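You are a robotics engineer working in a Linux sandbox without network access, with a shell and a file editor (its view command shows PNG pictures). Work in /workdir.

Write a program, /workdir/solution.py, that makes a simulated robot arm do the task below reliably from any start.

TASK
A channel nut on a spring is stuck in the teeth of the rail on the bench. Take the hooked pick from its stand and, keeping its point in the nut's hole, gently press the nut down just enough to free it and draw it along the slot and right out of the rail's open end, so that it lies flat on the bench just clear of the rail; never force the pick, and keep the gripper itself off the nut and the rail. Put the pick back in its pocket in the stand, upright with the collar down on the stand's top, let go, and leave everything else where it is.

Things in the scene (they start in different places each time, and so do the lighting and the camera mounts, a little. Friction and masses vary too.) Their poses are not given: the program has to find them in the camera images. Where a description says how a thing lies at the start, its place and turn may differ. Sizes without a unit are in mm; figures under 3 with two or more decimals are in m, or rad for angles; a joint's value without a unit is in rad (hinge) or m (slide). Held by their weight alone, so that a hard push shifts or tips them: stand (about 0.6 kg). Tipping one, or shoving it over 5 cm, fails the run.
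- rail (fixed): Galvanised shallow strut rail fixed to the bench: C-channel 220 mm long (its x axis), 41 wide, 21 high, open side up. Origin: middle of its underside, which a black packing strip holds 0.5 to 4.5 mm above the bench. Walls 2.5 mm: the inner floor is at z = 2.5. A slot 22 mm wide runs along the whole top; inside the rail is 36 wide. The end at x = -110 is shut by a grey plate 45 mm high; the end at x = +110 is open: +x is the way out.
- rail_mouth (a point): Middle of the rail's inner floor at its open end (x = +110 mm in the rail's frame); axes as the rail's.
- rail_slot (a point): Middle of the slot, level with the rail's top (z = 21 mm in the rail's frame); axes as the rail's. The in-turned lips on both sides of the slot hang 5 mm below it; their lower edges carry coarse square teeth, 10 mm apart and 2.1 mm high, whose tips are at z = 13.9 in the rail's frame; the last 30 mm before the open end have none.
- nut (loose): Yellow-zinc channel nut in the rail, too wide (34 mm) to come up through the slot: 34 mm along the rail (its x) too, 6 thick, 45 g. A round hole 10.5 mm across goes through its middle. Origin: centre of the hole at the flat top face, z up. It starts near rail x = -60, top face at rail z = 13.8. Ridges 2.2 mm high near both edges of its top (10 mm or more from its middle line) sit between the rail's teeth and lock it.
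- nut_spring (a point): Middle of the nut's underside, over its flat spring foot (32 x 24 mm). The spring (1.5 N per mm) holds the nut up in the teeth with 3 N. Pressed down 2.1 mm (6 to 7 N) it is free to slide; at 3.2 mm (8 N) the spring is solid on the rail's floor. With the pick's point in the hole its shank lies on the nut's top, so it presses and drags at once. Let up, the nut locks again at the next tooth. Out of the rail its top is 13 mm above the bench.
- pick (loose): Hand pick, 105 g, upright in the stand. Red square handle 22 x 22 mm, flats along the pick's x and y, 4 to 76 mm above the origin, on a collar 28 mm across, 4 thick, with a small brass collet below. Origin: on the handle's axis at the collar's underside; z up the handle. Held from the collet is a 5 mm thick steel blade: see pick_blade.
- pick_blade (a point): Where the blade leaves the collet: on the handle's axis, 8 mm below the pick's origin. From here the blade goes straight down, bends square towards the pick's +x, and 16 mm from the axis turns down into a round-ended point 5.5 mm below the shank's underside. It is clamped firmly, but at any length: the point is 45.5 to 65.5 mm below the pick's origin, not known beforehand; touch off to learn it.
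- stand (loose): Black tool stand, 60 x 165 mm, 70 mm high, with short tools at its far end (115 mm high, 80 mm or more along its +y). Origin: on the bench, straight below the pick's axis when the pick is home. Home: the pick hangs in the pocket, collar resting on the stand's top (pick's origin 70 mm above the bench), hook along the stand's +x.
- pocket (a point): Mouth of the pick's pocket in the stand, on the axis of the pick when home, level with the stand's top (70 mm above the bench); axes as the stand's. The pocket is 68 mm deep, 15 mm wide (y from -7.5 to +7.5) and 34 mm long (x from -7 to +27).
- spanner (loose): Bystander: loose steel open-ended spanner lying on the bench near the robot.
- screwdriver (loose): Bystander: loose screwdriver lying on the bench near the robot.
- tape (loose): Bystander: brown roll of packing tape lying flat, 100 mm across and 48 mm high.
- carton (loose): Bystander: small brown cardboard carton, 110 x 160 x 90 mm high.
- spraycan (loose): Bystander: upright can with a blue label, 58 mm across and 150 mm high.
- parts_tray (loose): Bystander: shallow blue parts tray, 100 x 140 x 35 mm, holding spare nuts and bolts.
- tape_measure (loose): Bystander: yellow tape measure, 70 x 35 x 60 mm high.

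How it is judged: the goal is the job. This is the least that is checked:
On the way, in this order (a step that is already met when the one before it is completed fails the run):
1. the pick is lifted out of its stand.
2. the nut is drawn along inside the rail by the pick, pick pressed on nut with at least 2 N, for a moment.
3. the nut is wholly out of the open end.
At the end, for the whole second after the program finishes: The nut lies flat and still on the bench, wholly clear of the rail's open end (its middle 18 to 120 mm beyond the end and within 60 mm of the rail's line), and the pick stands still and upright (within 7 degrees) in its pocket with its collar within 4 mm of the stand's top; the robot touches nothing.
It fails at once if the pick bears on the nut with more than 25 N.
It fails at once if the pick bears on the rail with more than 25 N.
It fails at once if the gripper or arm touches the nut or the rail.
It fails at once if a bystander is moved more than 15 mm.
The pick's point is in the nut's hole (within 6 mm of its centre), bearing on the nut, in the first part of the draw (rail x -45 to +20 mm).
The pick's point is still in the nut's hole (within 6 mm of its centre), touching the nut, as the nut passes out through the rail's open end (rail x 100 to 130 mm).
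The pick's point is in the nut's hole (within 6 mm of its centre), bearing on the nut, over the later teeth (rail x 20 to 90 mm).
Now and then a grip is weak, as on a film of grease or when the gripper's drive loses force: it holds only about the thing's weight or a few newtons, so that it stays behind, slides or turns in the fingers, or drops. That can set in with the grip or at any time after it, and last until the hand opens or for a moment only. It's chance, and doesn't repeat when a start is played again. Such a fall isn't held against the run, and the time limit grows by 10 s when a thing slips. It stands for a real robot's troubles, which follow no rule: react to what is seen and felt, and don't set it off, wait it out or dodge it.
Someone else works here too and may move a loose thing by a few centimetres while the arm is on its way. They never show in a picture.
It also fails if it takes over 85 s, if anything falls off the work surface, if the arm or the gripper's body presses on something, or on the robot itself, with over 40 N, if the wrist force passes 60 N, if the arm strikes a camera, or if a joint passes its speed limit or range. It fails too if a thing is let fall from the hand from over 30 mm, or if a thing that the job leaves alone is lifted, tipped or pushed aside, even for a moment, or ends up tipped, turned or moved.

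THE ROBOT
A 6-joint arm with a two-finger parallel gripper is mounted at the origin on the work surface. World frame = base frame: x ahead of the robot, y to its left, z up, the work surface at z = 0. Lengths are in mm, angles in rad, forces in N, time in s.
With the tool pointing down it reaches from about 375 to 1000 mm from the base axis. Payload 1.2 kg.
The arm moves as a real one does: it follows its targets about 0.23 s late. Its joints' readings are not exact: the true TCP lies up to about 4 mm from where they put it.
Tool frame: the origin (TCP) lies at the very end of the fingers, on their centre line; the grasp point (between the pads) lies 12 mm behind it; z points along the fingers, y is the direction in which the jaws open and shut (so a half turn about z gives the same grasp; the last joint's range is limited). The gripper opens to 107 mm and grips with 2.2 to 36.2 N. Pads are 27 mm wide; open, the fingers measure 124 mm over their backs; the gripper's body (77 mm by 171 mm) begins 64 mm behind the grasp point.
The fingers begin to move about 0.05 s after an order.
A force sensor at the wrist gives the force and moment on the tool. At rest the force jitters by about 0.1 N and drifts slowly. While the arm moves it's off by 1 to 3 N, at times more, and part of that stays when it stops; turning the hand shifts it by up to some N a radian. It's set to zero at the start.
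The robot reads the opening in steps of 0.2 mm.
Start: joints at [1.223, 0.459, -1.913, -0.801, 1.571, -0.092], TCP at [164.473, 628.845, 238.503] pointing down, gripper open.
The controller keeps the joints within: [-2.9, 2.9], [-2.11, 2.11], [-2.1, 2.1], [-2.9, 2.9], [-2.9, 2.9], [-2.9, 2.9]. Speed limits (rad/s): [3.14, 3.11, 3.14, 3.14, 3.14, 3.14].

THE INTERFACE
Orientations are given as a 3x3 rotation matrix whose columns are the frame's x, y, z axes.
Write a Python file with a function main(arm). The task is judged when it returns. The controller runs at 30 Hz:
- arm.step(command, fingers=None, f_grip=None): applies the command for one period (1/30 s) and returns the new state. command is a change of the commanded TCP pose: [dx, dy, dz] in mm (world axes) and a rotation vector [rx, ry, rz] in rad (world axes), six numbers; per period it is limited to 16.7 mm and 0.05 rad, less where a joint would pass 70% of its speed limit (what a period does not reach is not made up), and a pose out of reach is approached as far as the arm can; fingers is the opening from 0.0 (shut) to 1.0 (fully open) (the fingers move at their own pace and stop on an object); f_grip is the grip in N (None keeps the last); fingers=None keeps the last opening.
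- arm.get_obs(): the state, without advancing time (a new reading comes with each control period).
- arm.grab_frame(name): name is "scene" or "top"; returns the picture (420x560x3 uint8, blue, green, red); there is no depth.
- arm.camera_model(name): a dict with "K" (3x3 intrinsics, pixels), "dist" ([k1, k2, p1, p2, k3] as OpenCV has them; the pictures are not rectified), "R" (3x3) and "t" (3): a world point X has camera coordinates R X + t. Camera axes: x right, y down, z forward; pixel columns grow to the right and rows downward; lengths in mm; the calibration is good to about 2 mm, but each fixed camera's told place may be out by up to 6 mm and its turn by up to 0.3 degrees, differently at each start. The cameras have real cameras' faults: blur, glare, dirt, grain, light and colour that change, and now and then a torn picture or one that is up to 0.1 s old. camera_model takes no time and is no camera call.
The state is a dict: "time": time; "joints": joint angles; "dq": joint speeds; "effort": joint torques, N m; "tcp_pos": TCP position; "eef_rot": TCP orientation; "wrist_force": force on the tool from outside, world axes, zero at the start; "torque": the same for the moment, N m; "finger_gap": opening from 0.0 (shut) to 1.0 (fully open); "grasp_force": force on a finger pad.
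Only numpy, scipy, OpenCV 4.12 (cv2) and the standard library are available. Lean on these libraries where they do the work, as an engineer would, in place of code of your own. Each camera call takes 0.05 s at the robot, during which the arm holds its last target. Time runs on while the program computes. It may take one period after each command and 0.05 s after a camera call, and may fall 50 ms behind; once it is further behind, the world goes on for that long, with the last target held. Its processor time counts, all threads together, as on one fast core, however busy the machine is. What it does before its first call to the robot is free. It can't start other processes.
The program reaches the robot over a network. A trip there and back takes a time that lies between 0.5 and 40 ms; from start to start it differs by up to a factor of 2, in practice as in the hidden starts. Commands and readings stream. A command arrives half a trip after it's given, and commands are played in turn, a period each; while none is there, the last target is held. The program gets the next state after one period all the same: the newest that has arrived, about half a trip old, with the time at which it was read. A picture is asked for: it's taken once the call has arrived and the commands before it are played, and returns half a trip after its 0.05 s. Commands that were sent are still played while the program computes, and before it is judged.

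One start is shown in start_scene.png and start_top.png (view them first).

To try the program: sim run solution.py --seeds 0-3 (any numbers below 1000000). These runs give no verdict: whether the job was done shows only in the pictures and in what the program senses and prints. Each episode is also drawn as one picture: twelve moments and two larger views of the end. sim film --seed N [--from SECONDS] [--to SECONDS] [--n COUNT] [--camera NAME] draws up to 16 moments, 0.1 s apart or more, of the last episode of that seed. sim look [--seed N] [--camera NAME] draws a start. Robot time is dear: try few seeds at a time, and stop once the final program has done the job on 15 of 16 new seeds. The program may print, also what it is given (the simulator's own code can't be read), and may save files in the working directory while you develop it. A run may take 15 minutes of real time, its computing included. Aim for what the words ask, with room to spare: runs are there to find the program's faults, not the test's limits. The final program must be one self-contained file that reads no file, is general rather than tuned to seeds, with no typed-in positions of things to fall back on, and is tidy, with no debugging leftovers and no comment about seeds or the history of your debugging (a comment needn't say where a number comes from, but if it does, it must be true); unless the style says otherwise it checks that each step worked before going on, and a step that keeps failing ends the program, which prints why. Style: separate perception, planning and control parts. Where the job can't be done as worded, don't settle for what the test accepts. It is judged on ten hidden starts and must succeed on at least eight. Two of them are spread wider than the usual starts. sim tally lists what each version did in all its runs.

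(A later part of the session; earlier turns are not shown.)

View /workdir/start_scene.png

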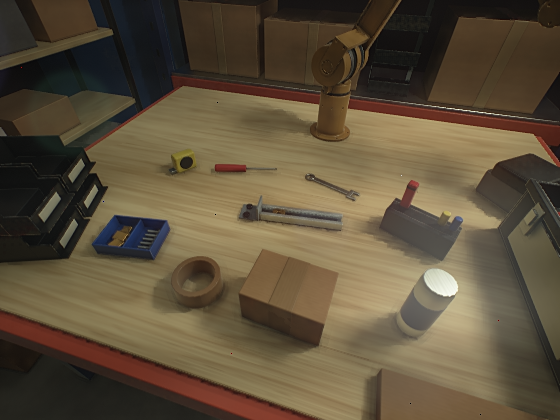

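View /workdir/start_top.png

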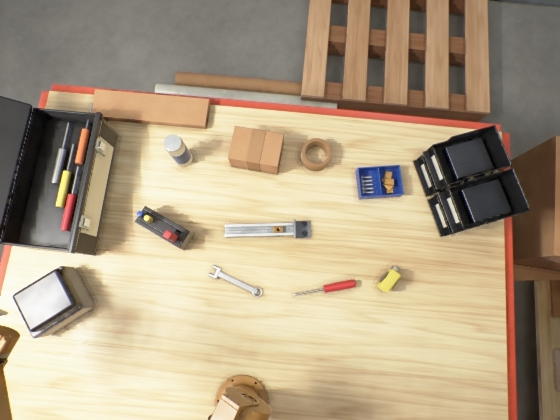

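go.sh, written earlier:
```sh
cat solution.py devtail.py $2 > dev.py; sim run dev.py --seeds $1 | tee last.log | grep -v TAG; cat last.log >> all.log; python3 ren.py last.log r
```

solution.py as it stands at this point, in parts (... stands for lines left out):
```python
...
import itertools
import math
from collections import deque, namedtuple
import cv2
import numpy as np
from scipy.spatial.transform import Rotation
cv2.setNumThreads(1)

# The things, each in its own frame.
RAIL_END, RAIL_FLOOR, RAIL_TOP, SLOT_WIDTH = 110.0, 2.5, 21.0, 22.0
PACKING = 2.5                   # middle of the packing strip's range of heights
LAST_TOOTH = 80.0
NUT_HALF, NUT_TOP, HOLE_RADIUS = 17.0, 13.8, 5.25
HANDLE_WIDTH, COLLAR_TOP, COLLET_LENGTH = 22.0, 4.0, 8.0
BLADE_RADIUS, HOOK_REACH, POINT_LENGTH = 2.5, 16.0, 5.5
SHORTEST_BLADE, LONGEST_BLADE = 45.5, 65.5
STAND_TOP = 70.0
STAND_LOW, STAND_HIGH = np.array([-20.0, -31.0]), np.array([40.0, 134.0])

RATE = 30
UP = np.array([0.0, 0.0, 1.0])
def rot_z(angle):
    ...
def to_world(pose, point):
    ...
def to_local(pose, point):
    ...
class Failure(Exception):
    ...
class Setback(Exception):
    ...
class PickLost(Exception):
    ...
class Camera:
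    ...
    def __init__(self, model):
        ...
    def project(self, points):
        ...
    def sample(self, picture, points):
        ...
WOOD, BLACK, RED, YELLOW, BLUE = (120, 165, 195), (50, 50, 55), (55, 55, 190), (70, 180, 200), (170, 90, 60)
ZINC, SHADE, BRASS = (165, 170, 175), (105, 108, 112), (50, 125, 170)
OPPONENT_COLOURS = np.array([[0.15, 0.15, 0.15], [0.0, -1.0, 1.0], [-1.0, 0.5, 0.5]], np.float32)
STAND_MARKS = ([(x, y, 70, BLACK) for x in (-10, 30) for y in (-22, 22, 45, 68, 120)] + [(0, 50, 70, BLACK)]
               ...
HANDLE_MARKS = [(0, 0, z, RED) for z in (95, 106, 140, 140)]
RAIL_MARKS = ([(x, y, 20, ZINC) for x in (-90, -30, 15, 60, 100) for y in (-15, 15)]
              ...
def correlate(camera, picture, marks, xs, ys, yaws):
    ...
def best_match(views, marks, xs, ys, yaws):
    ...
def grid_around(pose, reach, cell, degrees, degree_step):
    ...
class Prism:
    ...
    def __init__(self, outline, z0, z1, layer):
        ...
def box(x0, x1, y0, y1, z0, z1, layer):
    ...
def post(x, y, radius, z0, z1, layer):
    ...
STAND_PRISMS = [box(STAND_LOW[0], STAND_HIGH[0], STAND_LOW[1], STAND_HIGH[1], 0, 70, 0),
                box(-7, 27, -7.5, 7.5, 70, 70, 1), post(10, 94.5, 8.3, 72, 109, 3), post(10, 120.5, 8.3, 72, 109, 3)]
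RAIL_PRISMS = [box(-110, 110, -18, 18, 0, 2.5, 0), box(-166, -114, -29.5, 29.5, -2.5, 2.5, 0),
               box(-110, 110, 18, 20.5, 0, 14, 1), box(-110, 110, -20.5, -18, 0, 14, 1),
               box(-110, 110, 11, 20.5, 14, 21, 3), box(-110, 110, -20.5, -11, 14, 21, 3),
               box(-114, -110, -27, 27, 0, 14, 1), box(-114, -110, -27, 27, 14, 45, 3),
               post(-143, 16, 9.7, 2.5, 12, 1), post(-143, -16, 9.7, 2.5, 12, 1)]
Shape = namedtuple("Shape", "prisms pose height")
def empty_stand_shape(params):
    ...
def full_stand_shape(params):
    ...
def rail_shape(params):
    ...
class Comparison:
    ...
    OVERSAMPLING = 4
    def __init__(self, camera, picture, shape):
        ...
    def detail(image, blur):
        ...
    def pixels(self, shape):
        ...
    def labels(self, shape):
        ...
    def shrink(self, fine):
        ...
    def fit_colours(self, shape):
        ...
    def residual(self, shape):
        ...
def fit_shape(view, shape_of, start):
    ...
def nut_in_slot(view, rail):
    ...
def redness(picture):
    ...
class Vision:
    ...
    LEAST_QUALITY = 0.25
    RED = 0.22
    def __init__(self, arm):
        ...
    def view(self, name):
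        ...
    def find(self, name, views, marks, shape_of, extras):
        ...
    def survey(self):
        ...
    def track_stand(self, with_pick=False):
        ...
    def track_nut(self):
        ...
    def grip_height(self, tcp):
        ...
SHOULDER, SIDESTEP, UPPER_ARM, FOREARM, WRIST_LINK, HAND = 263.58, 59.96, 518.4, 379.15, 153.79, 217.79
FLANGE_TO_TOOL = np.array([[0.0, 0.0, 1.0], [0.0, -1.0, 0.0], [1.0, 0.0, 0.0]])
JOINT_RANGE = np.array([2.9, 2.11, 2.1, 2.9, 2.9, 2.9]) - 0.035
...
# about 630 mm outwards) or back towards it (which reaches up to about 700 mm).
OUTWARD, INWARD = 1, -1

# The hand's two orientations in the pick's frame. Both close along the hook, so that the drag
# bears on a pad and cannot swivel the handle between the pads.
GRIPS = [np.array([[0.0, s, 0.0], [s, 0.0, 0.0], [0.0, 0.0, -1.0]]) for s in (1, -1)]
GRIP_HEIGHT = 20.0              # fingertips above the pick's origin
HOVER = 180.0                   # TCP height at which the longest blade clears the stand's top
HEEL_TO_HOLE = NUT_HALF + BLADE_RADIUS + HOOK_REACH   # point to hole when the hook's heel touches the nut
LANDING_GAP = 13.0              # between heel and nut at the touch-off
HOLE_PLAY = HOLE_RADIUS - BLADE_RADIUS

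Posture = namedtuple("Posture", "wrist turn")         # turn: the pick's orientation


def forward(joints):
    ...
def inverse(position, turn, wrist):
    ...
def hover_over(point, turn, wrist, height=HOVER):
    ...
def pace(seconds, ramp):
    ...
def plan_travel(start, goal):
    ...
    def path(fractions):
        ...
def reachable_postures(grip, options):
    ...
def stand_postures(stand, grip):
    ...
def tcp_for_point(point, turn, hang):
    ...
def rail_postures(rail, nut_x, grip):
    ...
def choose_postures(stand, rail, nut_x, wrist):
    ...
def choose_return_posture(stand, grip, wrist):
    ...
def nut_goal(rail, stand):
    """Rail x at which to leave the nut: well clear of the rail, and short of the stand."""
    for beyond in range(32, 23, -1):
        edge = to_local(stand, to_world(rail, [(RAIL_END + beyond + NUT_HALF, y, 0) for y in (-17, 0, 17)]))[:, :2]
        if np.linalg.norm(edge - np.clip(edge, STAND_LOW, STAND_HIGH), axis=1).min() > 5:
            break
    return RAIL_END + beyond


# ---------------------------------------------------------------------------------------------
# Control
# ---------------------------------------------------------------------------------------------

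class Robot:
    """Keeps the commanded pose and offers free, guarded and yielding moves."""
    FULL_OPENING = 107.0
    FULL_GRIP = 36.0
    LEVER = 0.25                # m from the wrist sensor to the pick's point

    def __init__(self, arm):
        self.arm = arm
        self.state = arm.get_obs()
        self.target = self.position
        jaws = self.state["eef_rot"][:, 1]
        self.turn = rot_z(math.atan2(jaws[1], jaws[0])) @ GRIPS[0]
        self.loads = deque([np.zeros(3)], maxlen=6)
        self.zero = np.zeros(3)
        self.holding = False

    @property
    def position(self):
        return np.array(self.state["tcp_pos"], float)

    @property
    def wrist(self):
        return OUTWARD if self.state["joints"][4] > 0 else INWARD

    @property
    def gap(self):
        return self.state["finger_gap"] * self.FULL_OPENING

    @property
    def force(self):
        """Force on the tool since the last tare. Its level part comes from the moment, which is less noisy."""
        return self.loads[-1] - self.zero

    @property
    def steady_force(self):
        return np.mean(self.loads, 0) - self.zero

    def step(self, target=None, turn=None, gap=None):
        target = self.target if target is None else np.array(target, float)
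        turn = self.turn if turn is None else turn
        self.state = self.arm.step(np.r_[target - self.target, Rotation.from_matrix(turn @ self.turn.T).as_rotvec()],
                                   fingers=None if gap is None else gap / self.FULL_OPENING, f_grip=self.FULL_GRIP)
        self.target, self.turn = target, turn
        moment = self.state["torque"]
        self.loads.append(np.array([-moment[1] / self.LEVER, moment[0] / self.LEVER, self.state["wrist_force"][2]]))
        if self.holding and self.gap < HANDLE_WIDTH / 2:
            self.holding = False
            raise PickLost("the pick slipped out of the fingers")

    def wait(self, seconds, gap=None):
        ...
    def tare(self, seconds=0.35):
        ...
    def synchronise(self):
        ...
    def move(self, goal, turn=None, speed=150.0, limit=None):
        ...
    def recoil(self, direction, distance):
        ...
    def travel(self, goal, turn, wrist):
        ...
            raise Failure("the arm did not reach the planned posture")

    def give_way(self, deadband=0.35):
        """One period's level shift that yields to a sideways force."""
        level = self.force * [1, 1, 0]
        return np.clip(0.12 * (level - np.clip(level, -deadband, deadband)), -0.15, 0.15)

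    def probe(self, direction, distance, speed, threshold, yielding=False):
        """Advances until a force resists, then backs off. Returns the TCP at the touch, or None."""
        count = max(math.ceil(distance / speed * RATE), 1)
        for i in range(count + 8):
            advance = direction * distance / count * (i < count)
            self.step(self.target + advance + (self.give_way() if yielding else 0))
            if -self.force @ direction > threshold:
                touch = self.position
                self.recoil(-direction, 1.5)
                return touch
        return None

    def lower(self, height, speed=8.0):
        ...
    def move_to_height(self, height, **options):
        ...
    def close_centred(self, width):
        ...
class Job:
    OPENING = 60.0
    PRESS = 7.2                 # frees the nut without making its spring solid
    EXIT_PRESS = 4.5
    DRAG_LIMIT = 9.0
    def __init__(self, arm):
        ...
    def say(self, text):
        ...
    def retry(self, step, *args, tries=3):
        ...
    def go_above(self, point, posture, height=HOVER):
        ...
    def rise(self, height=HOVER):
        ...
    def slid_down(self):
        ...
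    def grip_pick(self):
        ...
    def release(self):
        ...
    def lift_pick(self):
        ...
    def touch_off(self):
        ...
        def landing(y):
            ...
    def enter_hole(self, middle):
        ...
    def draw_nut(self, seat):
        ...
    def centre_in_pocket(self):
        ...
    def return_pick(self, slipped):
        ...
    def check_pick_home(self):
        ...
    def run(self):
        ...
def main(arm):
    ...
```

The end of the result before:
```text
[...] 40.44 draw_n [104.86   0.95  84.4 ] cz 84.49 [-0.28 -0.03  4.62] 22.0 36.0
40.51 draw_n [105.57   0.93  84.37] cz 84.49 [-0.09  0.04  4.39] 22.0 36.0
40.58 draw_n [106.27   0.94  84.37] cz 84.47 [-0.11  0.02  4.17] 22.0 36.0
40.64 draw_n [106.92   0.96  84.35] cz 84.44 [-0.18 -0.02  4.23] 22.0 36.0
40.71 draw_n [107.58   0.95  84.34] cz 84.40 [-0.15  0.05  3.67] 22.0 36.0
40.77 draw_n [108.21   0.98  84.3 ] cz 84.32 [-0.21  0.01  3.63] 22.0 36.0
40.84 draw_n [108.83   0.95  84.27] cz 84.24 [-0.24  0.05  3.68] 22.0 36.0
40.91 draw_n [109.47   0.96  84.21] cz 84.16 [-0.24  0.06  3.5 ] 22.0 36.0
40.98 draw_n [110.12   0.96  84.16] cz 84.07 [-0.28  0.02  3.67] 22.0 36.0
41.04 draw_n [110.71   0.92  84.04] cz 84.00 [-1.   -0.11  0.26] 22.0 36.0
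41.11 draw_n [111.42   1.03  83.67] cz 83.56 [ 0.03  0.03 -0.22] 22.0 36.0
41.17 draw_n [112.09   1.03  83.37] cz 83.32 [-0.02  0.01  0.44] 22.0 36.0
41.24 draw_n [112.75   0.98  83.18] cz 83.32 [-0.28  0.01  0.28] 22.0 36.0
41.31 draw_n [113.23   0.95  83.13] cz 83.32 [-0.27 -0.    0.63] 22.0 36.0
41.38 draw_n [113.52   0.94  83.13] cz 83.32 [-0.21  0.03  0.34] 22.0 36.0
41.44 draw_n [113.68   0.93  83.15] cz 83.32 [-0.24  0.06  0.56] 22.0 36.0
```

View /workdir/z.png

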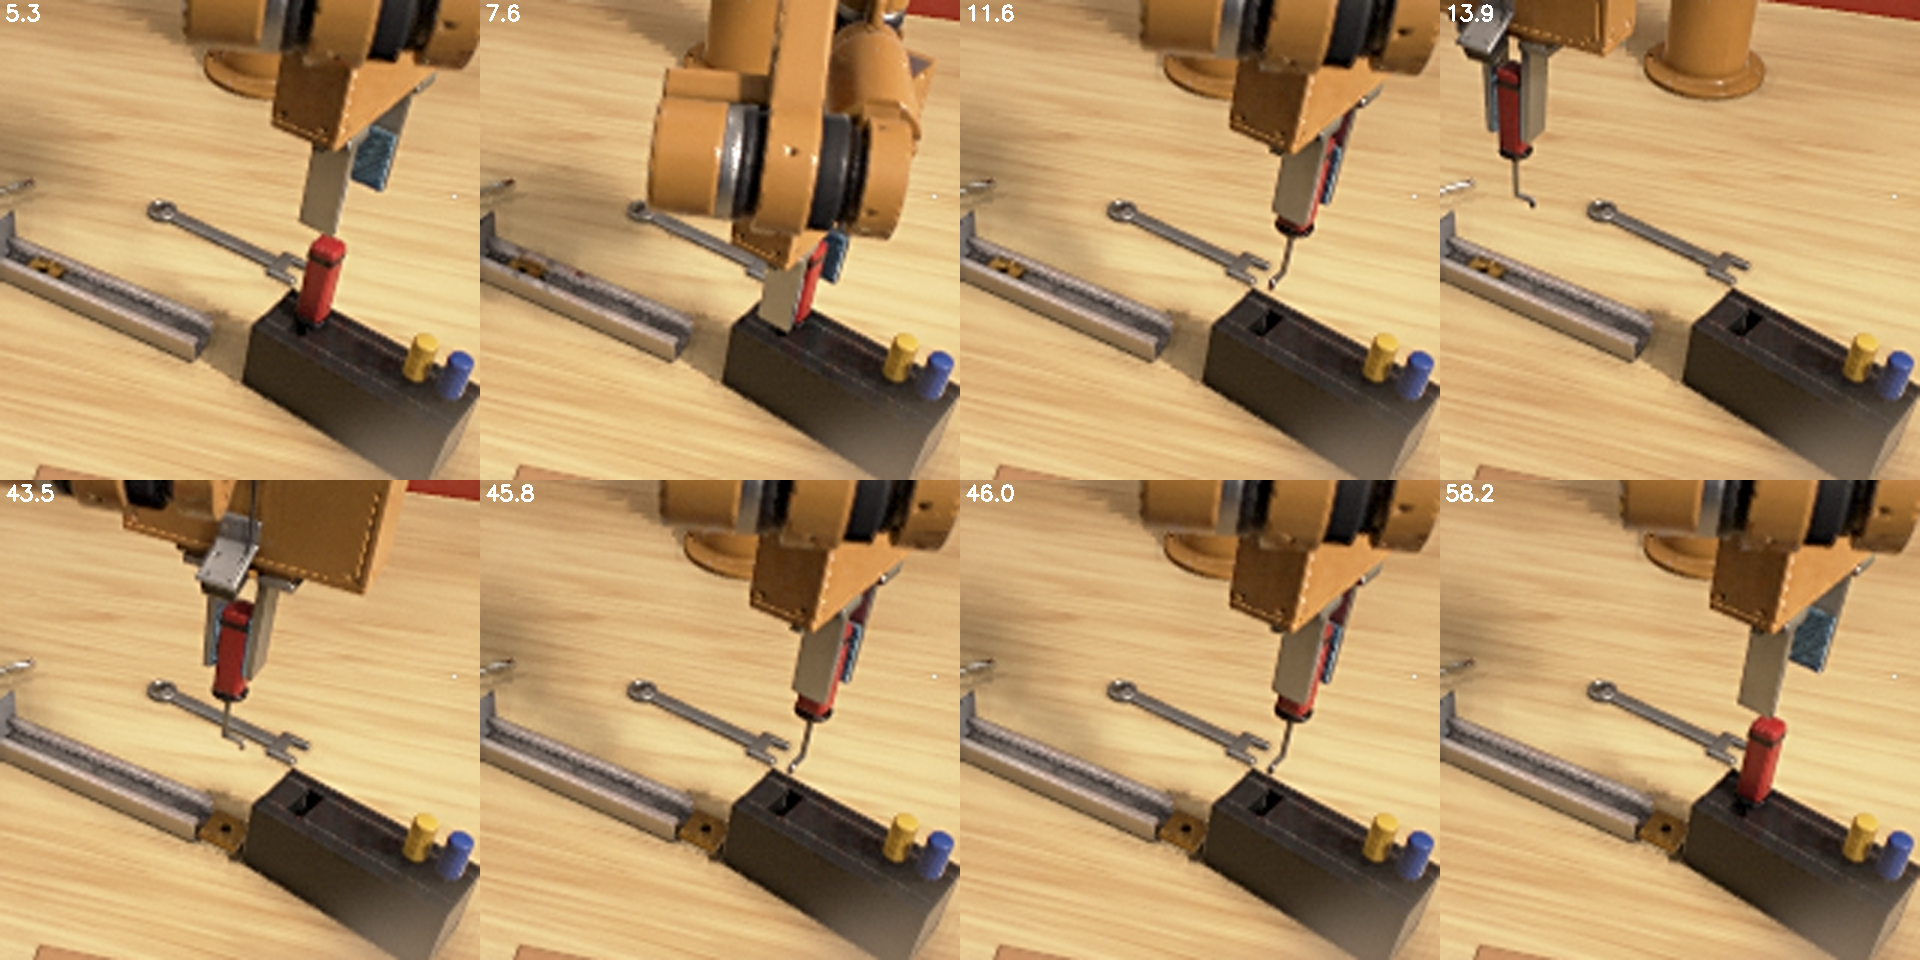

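```bash
cd /workdir; python3 - <<'E'
s=open('solution.py').read()
i=s.index('    def probe(self')
s=s[:i]+'''    def probe(self, direction, distance, speed, threshold, back_off=1.5, yielding=False):
        """Advances until a force resists, then backs off. Returns the TCP at the touch, or None."""
        count = max(math.ceil(distance / speed * RATE), 1)
        for i in range(count + 7):
            advance = direction * distance / count * (i < count)
            self.step(self.target + advance + (self.give_way() if yielding else 0))
            if -self.force @ direction > threshold:
                touch = self.position
                self.recoil(-direction, back_off)
                return touch
        return None

    def lower(self, height, speed=12.0, back_off=1.5):
        """Feels its way down to a TCP height. Returns the TCP at a touch, or None."""
        return self.probe(-UP, max(self.target[2] - height, 0), speed, 1.6, back_off, yielding=True)

    def move_to_height(self, height, **options):
        return self.move(np.r_[self.target[:2], height], **options)

    def close_centred(self, width):
        """Closes slowly on a standing thing, shifting towards it if one finger touches early."""
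        jaws = self.turn[:, 1]
        self.wait(0.1, gap=width + 24)
        self.tare(0.15)
        for gap in np.arange(width + 24, width - 2, -0.9):
            self.step(gap=gap)
            push, touch_gap = self.force @ jaws, self.gap
            if abs(push) > 0.2 and touch_gap > width + 2:
                self.step(gap=touch_gap)
                self.move(self.target + np.sign(push) * jaws * (touch_gap - width) / 2)
                self.wait(0.2)
                break
        self.wait(0.3, gap=0)

    def regrip(self):
        """Opens and shuts the fingers, too briefly for a standing pick to topple."""
        self.wait(0.1, gap=self.gap + 10)
        self.wait(0.3, gap=0)


# ---------------------------------------------------------------------------------------------
# The job
# ---------------------------------------------------------------------------------------------

class Job:
    OPENING = 60.0
    PRESS = 7.2                 # frees the nut without making its spring solid
    FIRM = 5.5                  # a grip that bears this much is sound
    EXIT_PRESS = 4.0
    DRAG_LIMIT = 7.0
    SLIDE_DOUBT = 8.0           # the camera may miss a slide of the pick that is shorter than this

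    def __init__(self, arm):
        self.robot, self.vision = Robot(arm), Vision(arm)
        self.grip = self.at_stand = self.at_rail = None
        self.home = None        # the TCP in the stand's frame when the pick was gripped
        self.grip_height = GRIP_HEIGHT
        self.disturbed = False  # pick or stand have shifted since then
        self.blade = None       # the pick's point below its origin, once touched off
        self.slot_y = 0.0       # where the slot was felt, across the rail as seen
        self.nut_out = False

    def say(self, text):
        print(f"{self.robot.state['time']:5.1f} s: {text}")

    def retry(self, step, tries=3):
        for _ in range(tries):
            try:
                return step()
            except Setback as setback:
                self.say(setback)
        raise Failure(f"the step '{step.__name__}' keeps failing")

    def go_above(self, point, posture, height=HOVER):
        turn = posture.turn @ self.grip
        self.robot.travel(hover_over(point, turn, posture.wrist, height), turn, posture.wrist)

    def rise(self, height=HOVER):
        robot = self.robot
        robot.move(hover_over(robot.target, robot.turn, robot.wrist, height))

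    @property
    def carrying_height(self):
        return HOVER + max(self.grip_height - GRIP_HEIGHT, 0)

    def stand_moved(self, before):
        moved = np.abs((self.vision.stand - before) / [5, 5, 0.05]).max() > 1
        if moved:
            self.say("the stand has moved")
        return moved

    def look_for_slide(self):
        """Tells whether the pick has visibly slid down in the fingers, and notes how far."""
        height = self.vision.grip_height(self.robot.position)
        slid = height is not None and height > self.grip_height + self.SLIDE_DOUBT
        if slid:
            self.say(f"the pick has slid about {height - self.grip_height:.0f} mm in the fingers")
            self.grip_height, self.disturbed = height, True
        return slid

    def bear_down(self, give, back_off):
        """Loads the standing pick, whose support may give so far; renews the grip if it slides. Returns the TCP."""
        robot = self.robot
        for _ in range(3):
            touch = None if robot.grip_weak else robot.probe(-UP, give + 2.5, 6, self.FIRM, back_off)
            if touch is not None:
                return touch
            self.say("the grip is weak; gripping afresh")
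            self.disturbed = True
            robot.regrip()
        raise Setback("the grip stays weak")

    def release(self):
        robot = self.robot
        robot.holding = False
        robot.wait(0.2, gap=HANDLE_WIDTH + 6)
        robot.wait(0.2, gap=self.OPENING)
        self.rise()

    def grip_pick(self):
        robot, vision = self.robot, self.vision
        robot.step(gap=self.OPENING)
        for _ in range(3):
            stand = vision.stand
            self.grip, self.at_stand, self.at_rail = choose_postures(stand, vision.rail, vision.nut_x, robot.wrist)
            self.go_above(stand, self.at_stand)
            offset = vision.track_stand(with_pick=True)
            if not self.stand_moved(stand):
                break
        if offset is None:
            raise Setback("the pick is not in its stand")
        stand = vision.stand
        robot.synchronise()
        robot.move(to_world(stand, (0, offset[1], HOVER - 15)), self.at_stand.turn @ self.grip)
        robot.tare(0)
        if not robot.move_to_height(STAND_TOP + GRIP_HEIGHT, speed=70, limit=7):
            self.rise()
            raise Setback("the fingers met something on the way down to the pick")
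        robot.wait(0.1)
        vision.track_stand()
        if np.linalg.norm((vision.stand - stand)[:2]) > 7:
            self.rise()
            raise Setback("the stand moved under the hand")
        vision.stand = stand
        robot.close_centred(HANDLE_WIDTH)
        if abs(robot.gap - HANDLE_WIDTH) > 2:
            self.release()
            raise Setback("the fingers did not close on the handle's flats")

    def lift_pick(self):
        robot = self.robot
        robot.holding, robot.grip_faltered = True, False
        self.home = to_local(self.vision.stand, robot.position)
        self.grip_height = self.bear_down(0, 0)[2] - STAND_TOP
        self.disturbed = robot.grip_faltered = False
        robot.move_to_height(HOVER, speed=110)
        robot.wait(0.25)
        if self.look_for_slide():
            raise Setback("the pick slid as it was lifted")
        self.say("pick lifted")

    def feel_slot(self):
        """With the point standing on something, feels for both lips. Returns the TCP mid-slot, or None."""
        robot = self.robot
        across, play = rot_z(self.vision.rail[2])[:, 1], SLOT_WIDTH - 2 * BLADE_RADIUS
        floor = self.bear_down(0, 2.0)
        robot.tare(0.55)
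        left = robot.probe(across, play + 2, 12, 0.3)
        right = None if left is None else robot.probe(-across, play + 2, 12, 0.3)
        if right is None or abs((left - right) @ across - play) > 3:
            return None
        return np.r_[(left + right)[:2] / 2, floor[2]]

    def touch_off(self):
        """Finds the rail's floor and lips beside the nut. Returns the TCP there, and whether it is ahead of the nut."""
        robot, vision = self.robot, self.vision

        def room_ahead():
            return vision.nut_x + HEEL_TO_HOLE + LANDING_GAP < RAIL_END - 12

        def landing(y):
            x = vision.nut_x + (HEEL_TO_HOLE + LANDING_GAP if room_ahead() else -POINT_TO_HOLE - LANDING_GAP)
            return tcp_for_point(to_world(vision.rail, (x, y, PACKING + RAIL_TOP + 5)), self.at_rail.turn,
                                 self.grip_height + (self.blade or LONGEST_BLADE))

        self.go_above(landing(self.slot_y), self.at_rail)
        vision.track_nut()
        self.look_for_slide()
        if self.grip_height > HIGHEST_GRIP:
            raise Setback("too little of the handle is left in the fingers")
        robot.synchronise()
        height = landing(0)[2]
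        for shift in (0, 10, -10):
            robot.move(np.r_[landing(self.slot_y + shift)[:2], height], self.at_rail.turn @ self.grip, speed=110)
            robot.tare(0.4)
            touch = robot.lower(self.grip_height + (self.blade or SHORTEST_BLADE) - 4, back_off=0)
            middle = self.feel_slot()
            if middle is not None:
                self.slot_y = (middle - landing(0)) @ rot_z(vision.rail[2])[:, 1]
                if touch is not None:
                    self.grip_height -= touch[2] - middle[2]
                return middle, room_ahead()
            self.say("the slot's lips were not felt")
            self.disturbed = True
            height = min(height, robot.target[2] + RAIL_TOP + 2 * PACKING)
            robot.move_to_height(height)
            robot.wait(0.1)
        raise Setback("the slot was not found by touch")

    def enter_hole(self, middle, ahead):
        """Feels for the nut's edge, then sets the point in the hole; the depth it reaches is the proof."""
        robot = self.robot
        towards = rot_z(self.vision.rail[2])[:, 0] * (-1 if ahead else 1)
        robot.move(middle + (1.8 if ahead else 6.5) * UP)
        robot.tare(0.4)
        edge = robot.probe(towards, LANDING_GAP + 15, 9, 0.3)
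        if edge is None:
            raise Setback("the nut's edge was not felt")
        on_top = middle[2] + NUT_TOP - RAIL_FLOOR
        hole = edge + towards * (HEEL_TO_HOLE if ahead else POINT_TO_HOLE)
        across = np.cross(UP, towards)
        for shift in (0, 4 * across, -4 * across, 4 * towards, -4 * towards):
            robot.move_to_height(on_top + 3.5)
            robot.wait(0.1)
            robot.move(np.r_[(hole + shift)[:2], on_top + 2.5], speed=80, limit=4)
            robot.tare(0.4)
            seat = robot.lower(on_top - POINT_LENGTH - 2, speed=8, back_off=0)
            if seat is None or seat[2] < on_top - POINT_LENGTH + 2:
                self.blade = middle[2] - PACKING - RAIL_FLOOR - self.grip_height
                self.say(f"point in the hole, blade about {self.blade:.0f} mm long")
                return
            self.say("the point met the nut's top")
        raise Setback("the point did not find the nut's hole")

    def press_nut(self):
        """Presses the nut free of the teeth. Returns the TCP height at which its spring gave a firm load."""
        height = self.bear_down(3.0, 0)[2]
        self.robot.move_to_height(height - (self.PRESS - self.FIRM) / SPRING_RATE)
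        self.robot.wait(0.2)
        return height

    def drag(self, speed, press, gain, lowest):
        """One period of the draw: advances, yields sideways and holds the pressure."""
        robot, axes = self.robot, rot_z(self.vision.rail[2])
        _, side, load = robot.force @ axes
        upwards = max(np.clip(gain * (load - press), -0.25, 0.25), lowest - robot.target[2])
        robot.step(robot.target + axes @ [speed / RATE, 0.02 * (side - np.clip(side, -0.4, 0.4)), upwards])

    def draw_nut(self):
        """Presses the nut free, draws it past the teeth and follows it out and down onto the bench."""
        robot, vision = self.robot, self.vision
        along = rot_z(vision.rail[2])[:, 0]
        offset = vision.nut_x - HOLE_PLAY - robot.position @ along
        height = self.press_nut()
        press, speed, hitches = self.PRESS, 0.0, 0
        while vision.nut_x < LAST_TOOTH + NUT_HALF + 4:
            speed = min(speed + 1.5, 24)
            self.drag(speed, press, 0.02, height - 4)
            vision.nut_x = max(vision.nut_x, offset + robot.position @ along)
            caught, eased = -robot.force @ along > self.DRAG_LIMIT, robot.force[2] < self.PRESS - 3
            if caught or eased or robot.grip_weak:
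                robot.recoil(-along, 2.0)
                self.say(f"the {'nut caught' if caught else 'pressure was lost'} at rail x {vision.nut_x:.0f}")
                hitches += 1
                if hitches > 5:
                    raise Setback("the draw keeps sticking")
                robot.wait(0.25)
                if robot.force[2] > self.FIRM and not robot.grip_weak:
                    press += 0.6 * caught
                else:
                    before, height = height, self.press_nut()
                    self.grip_height, self.disturbed = self.grip_height + height - before, True
                speed = 0.0

        goal, dropped = nut_goal(vision.rail, vision.stand), False
        while offset + robot.target @ along < goal + (0 if dropped else 5):
            speed = max(speed - 1, 12)
            self.drag(speed, self.EXIT_PRESS, 0.05, height - 6)
            vision.nut_x = offset + robot.position @ along
            if not dropped and abs(vision.nut_x - RAIL_END - NUT_HALF) < 7 and robot.force[2] < 1:
                dropped = True      # the nut's tail has just left the rail's floor, which tells where it is
                offset -= max(vision.nut_x - RAIL_END - NUT_HALF, 0)
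            if -robot.force @ along > self.DRAG_LIMIT:
                robot.recoil(-along, 0)
                self.say(f"the nut met resistance at rail x {vision.nut_x:.0f}")
                break
        robot.wait(0.25)
        vision.nut_x = offset + robot.position @ along
        robot.step(robot.target - 1.5 * along)
        self.bear_down(6.0, 0)
        robot.move(robot.target + 12 * UP, speed=25)
        self.rise(self.carrying_height)
        if vision.track_nut() or vision.nut_x < RAIL_END + NUT_HALF + 2:
            raise Setback("the nut is still in the rail")
        self.nut_out = True
        self.say(f"nut drawn to about {vision.nut_x - RAIL_END:.0f} mm beyond the rail's end")

    def centre_in_pocket(self):
        """Touches both long walls of the pocket with the blade and stops midway."""
        robot = self.robot
        across, start = rot_z(self.vision.stand[2])[:, 1], robot.target
        left = robot.probe(across, 11, 9, 0.25)
        right = None if left is None else robot.probe(-across, 11, 9, 0.25)
        robot.move(start if right is None else np.r_[(left + right)[:2] / 2, start[2]])

    def enter_pocket(self):
        """Gets the hook into the pocket, searching sideways if it meets the stand's top."""
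        robot = self.robot
        above = STAND_TOP + self.grip_height + (self.blade or LONGEST_BLADE) + self.SLIDE_DOUBT + 5
        inside = STAND_TOP + self.grip_height + (self.blade or SHORTEST_BLADE) - 6
        for shift in (0, 7, -7, 14, -14, 21, -21):
            robot.move(to_world(self.vision.stand, (self.home[0] + POCKET_LEAD, self.home[1] + shift, above)),
                       self.at_stand.turn @ self.grip, speed=80)
            robot.tare(0.35)
            touch = robot.lower(inside)
            if touch is None:
                return
            self.say("the point met the stand's top")
            self.disturbed = True
            above, inside = touch[2] + 2.5, touch[2] - 8
            robot.move_to_height(above)
        raise Failure("the pocket was not found")

    def return_pick(self):
        """Lowers the pick into its pocket by feel and lets go."""
        robot, vision = self.robot, self.vision
        self.look_for_slide()
        if robot.target[2] < self.carrying_height - 1:
            self.rise(self.carrying_height)
        for _ in range(3):
            stand = vision.stand
            self.at_stand = choose_return_posture(stand, self.grip, self.at_stand.wrist)
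            self.go_above(to_world(stand, self.home), self.at_stand, self.carrying_height)
            vision.track_stand()
            if not self.stand_moved(stand):
                break
            self.disturbed = True
        self.look_for_slide()
        robot.synchronise()
        self.enter_pocket()
        seat = STAND_TOP + self.grip_height
        robot.lower(seat + COLLET_LENGTH + self.SLIDE_DOUBT, speed=25)
        for attempt in range(3):
            unsure = self.disturbed or robot.grip_faltered or attempt
            if unsure:
                self.centre_in_pocket()
            touch = robot.lower(STAND_TOP + COLLAR_TOP - 1, speed=11, back_off=1.0)
            if touch is None or touch[2] < seat + (self.SLIDE_DOUBT + 6 if unsure else 3):
                break
            robot.tare(0.5)
        else:
            raise Failure("the pick does not go down into its pocket")
        if touch is not None:
            robot.move_to_height(touch[2])
        self.release()

    def pick_is_home(self):
        self.robot.wait(0.2)
        offset = self.vision.track_stand(with_pick=True)
        return offset is not None and np.abs(offset - [POCKET_LEAD, 0]).max() < 6

    def work_with_pick(self):
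        """One trip with the pick, from its stand and back."""
        robot = self.robot
        self.retry(self.grip_pick)
        try:
            self.lift_pick()
            if self.nut_out:
                self.disturbed = True
            else:
                self.enter_hole(*self.touch_off())
                self.draw_nut()
        except Setback as setback:
            self.say(f"{setback}; going back to the stand")
            self.disturbed = True
            if robot.target[2] < HOVER - 40:
                robot.move(robot.target + 25 * UP, speed=40)
            self.rise(self.carrying_height)
            robot.wait(0.25)
        self.return_pick()

    def run(self):
        self.retry(self.vision.survey)
        for _ in range(4):
            try:
                self.work_with_pick()
            except PickLost as loss:
                self.say(loss)
                self.release()
            if self.nut_out and self.pick_is_home():
                self.say("done: the nut is out and the pick is home")
                return
        raise Failure("the job was not done in four trips")


def main(arm):
    job = Job(arm)
    try:
        job.run()
    except Failure as failure:
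        job.say(f"stopped: {failure}")
'''
s=s.replace("        self.holding = False\n\n    @property\n    def position","        self.holding = False\n        self.grip_faltered = False\n\n    @property\n    def position")
s=s.replace('''    @property
    def steady_force(self):
        return np.mean(self.loads, 0) - self.zero
''','''    @property
    def grip_weak(self):
        return self.state["grasp_force"] < 0.6 * self.FULL_GRIP
''')
s=s.replace("        if self.holding and self.gap","        self.grip_faltered |= self.holding and self.grip_weak\n        if self.holding and self.gap")
s=s.replace("LANDING_GAP = 13.0              # between heel and nut at the touch-off","POINT_TO_HOLE = NUT_HALF + BLADE_RADIUS               # the same when the point itself touches it\nLANDING_GAP = 13.0              # between hook and nut at the touch-off")
s=s.replace("HOVER = 180.0 ","HIGHEST_GRIP = 55.0\nHOVER = 180.0 ")
s=s.replace("HANDLE_WIDTH, COLLAR_TOP,","SPRING_RATE = 1.5\nHANDLE_WIDTH, COLLAR_TOP,")
open('solution.py','w').write(s)
E
cat > summ.py <<'E'
import pickle,sys
from solution import *
np.set_printoptions(precision=1,suppress=True,linewidth=200)
T=[]
for s in sys.argv[1:]:
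    d=pickle.load(open(f'data/r{s}.pkl','rb'));L=d['log'];R=rot_z(d['rail'][2])
    w=[(round(o['time'],2),round(o['grasp_force'],1)) for o in L if o['tag'] not in('grip_pick','release') and 15<o['finger_gap']*107<24 and o['grasp_force']<30]
    D=np.array([o['f']@R for o in L if o['tag']=='drag'][:190]).reshape(-1,3)
    print(s,'end %.1f'%L[-1]['time'],'wrists',sorted({(o['tag'][:4],int(np.sign(o['joints'][4]))) for o in L if o['tag'] in('drag','lift_pick')}),'weak',w[:1],w[-1:],*(('draw F',D.min(0),D.mean(0),D.max(0)) if len(D) else ()))
    cam=Camera(d['m']['scene']);im=d['pic'][-1][3];t=[]
    for p in (to_world(d['rail'],(120,0,10)),to_world(d['stand'],(0,20,90))):
        c=cv2.getRectSubPix(im,(76,76),tuple(cam.project(p)));t.append(cv2.resize(cv2.convertScaleAbs(c,alpha=150/np.median(c[...,1]) if np.median(c[...,1])>90 else 1.6),None,fx=3,fy=3,interpolation=cv2.INTER_CUBIC))
    T.append(cv2.putText(np.hstack(t),s,(3,18),0,.6,(255,255,255),2))
T+=[T[0]*0]*(-len(T)%4);cv2.imwrite('z.png',np.vstack([np.hstack(T[i:i+4]) for i in range(0,len(T),4)]))
E
bash go.sh 0,5,7,11; python3 summ.py 0 5 7 11
```

View /workdir/z.png

```text
seed 0: ran (44.26 s, 1.38 s of it while the program computed)
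  peaks (forces smoothed over 0.04 s; joint_speed as a share of its limit): {'wrist_N': 8.57, 'joint_speed': 0.57}
  printed:
     11.3 s: pick lifted
     26.4 s: point in the hole, blade about 56 mm long
     40.0 s: nut drawn to about 32 mm beyond the rail's end
    Traceback (most recent call last):
      File "/workdir/dev.py", line 1078, in main
        try: _main(arm)
             ~~~~~^^^^^
      File "/workdir/dev.py", line 1045, in main
        job.run()
        ~~~~~~~^^
      File "/workdir/dev.py", line 1032, in run
        self.work_with_pick()
        ~~~~~~~~~~~~~~~~~~~^^
      File "/workdir/dev.py", line 1026, in work_with_pick
        self.return_pick()
        ~~~~~~~~~~~~~~~~^^
      File "/workdir/dev.py", line 986, in return_pick
        self.enter_pocket()
        ~~~~~~~~~~~~~~~~~^^
      File "/workdir/dev.py", line 958, in enter_pocket
        robot.move(to_world(self.vision.stand, (self.home[0] + POCKET_LEAD, self.home[1] + shift, above)),
                                                               ^^^^^^^^^^^
    NameError: name 'POCKET_LEAD' is not defined
    
seed 5: ran (44.52 s, 1.61 s of it while the program computed)
  peaks (forces smoothed over 0.04 s; joint_speed as a share of its limit): {'wrist_N': 7.26, 'joint_speed': 0.57}
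  printed:
     11.2 s: pick lifted
     26.5 s: point in the hole, blade about 49 mm long
     40.3 s: nut drawn to about 32 mm beyond the rail's end
    Traceback (most recent call last):
      File "/workdir/dev.py", line 1078, in main
        try: _main(arm)
             ~~~~~^^^^^
      File "/workdir/dev.py", line 1045, in main
        job.run()
        ~~~~~~~^^
      File "/workdir/dev.py", line 1032, in run
        self.work_with_pick()
        ~~~~~~~~~~~~~~~~~~~^^
      File "/workdir/dev.py", line 1026, in work_with_pick
        self.return_pick()
        ~~~~~~~~~~~~~~~~^^
      File "/workdir/dev.py", line 986, in return_pick
        self.enter_pocket()
        ~~~~~~~~~~~~~~~~~^^
      File "/workdir/dev.py", line 958, in enter_pocket
        robot.move(to_world(self.vision.stand, (self.home[0] + POCKET_LEAD, self.home[1] + shift, above)),
                                                               ^^^^^^^^^^^
    NameError: name 'POCKET_LEAD' is not defined
    
seed 7: ran (43.74 s, 1.43 s of it while the program computed)
  peaks (forces smoothed over 0.04 s; joint_speed as a share of its limit): {'wrist_N': 8.58, 'joint_speed': 0.57}
  printed:
     11.1 s: pick lifted
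     25.8 s: point in the hole, blade about 54 mm long
     39.5 s: nut drawn to about 32 mm beyond the rail's end
    Traceback (most recent call last):
      File "/workdir/dev.py", line 1078, in main
        try: _main(arm)
             ~~~~~^^^^^
      File "/workdir/dev.py", line 1045, in main
        job.run()
        ~~~~~~~^^
      File "/workdir/dev.py", line 1032, in run
        self.work_with_pick()
        ~~~~~~~~~~~~~~~~~~~^^
      File "/workdir/dev.py", line 1026, in work_with_pick
        self.return_pick()
        ~~~~~~~~~~~~~~~~^^
      File "/workdir/dev.py", line 986, in return_pick
        self.enter_pocket()
        ~~~~~~~~~~~~~~~~~^^
      File "/workdir/dev.py", line 958, in enter_pocket
        robot.move(to_world(self.vision.stand, (self.home[0] + POCKET_LEAD, self.home[1] + shift, above)),
                                                               ^^^^^^^^^^^
    NameError: name 'POCKET_LEAD' is not defined
    
seed 11: ran (43.98 s, 1.29 s of it while the program computed)
  peaks (forces smoothed over 0.04 s; joint_speed as a share of its limit): {'wrist_N': 8.71, 'joint_speed': 0.57}
  printed:
     10.9 s: pick lifted
     26.4 s: point in the hole, blade about 47 mm long
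     40.0 s: nut drawn to about 32 mm beyond the rail's end
    Traceback (most recent call last):
      File "/workdir/dev.py", line 1078, in main
        try: _main(arm)
             ~~~~~^^^^^
      File "/workdir/dev.py", line 1045, in main
        job.run()
        ~~~~~~~^^
      File "/workdir/dev.py", line 1032, in run
        self.work_with_pick()
        ~~~~~~~~~~~~~~~~~~~^^
      File "/workdir/dev.py", line 1026, in work_with_pick
        self.return_pick()
        ~~~~~~~~~~~~~~~~^^
      File "/workdir/dev.py", line 986, in return_pick
        self.enter_pocket()
        ~~~~~~~~~~~~~~~~~^^
      File "/workdir/dev.py", line 958, in enter_pocket
        robot.move(to_world(self.vision.stand, (self.home[0] + POCKET_LEAD, self.home[1] + shift, above)),
                                                               ^^^^^^^^^^^
    NameError: name 'POCKET_LEAD' is not defined
    
seed 0 drawn, picture: /workdir/pics/film_20_0.png
seed 5 drawn, picture: /workdir/pics/film_20_5.png
seed 7 drawn, picture: /workdir/pics/film_20_7.png
seed 11 drawn, picture: /workdir/pics/film_20_11.png
4 run
0 end 43.0 wrists [('drag', -1), ('lift', -1)] weak [] [] draw F [-1.9  0.   6. ] [-1.4  0.1  7.2] [0.  0.2 9.6]
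5 end 43.2 wrists [('drag', -1), ('lift', -1)] weak [] [] draw F [-1.3  0.   6.5] [-1.1  0.1  7.2] [-0.   0.2  7.7]
7 end 42.4 wrists [('drag', -1), ('lift', -1)] weak [] [] draw F [-1.8  0.   6. ] [-1.3  0.1  7.2] [0.1 0.2 9.7]
11 end 42.7 wrists [('drag', -1), ('lift', -1)] weak [] [] draw F [-1.4 -0.8  6.7] [-1.   0.1  7.4] [-0.1  0.2 10. ]
```

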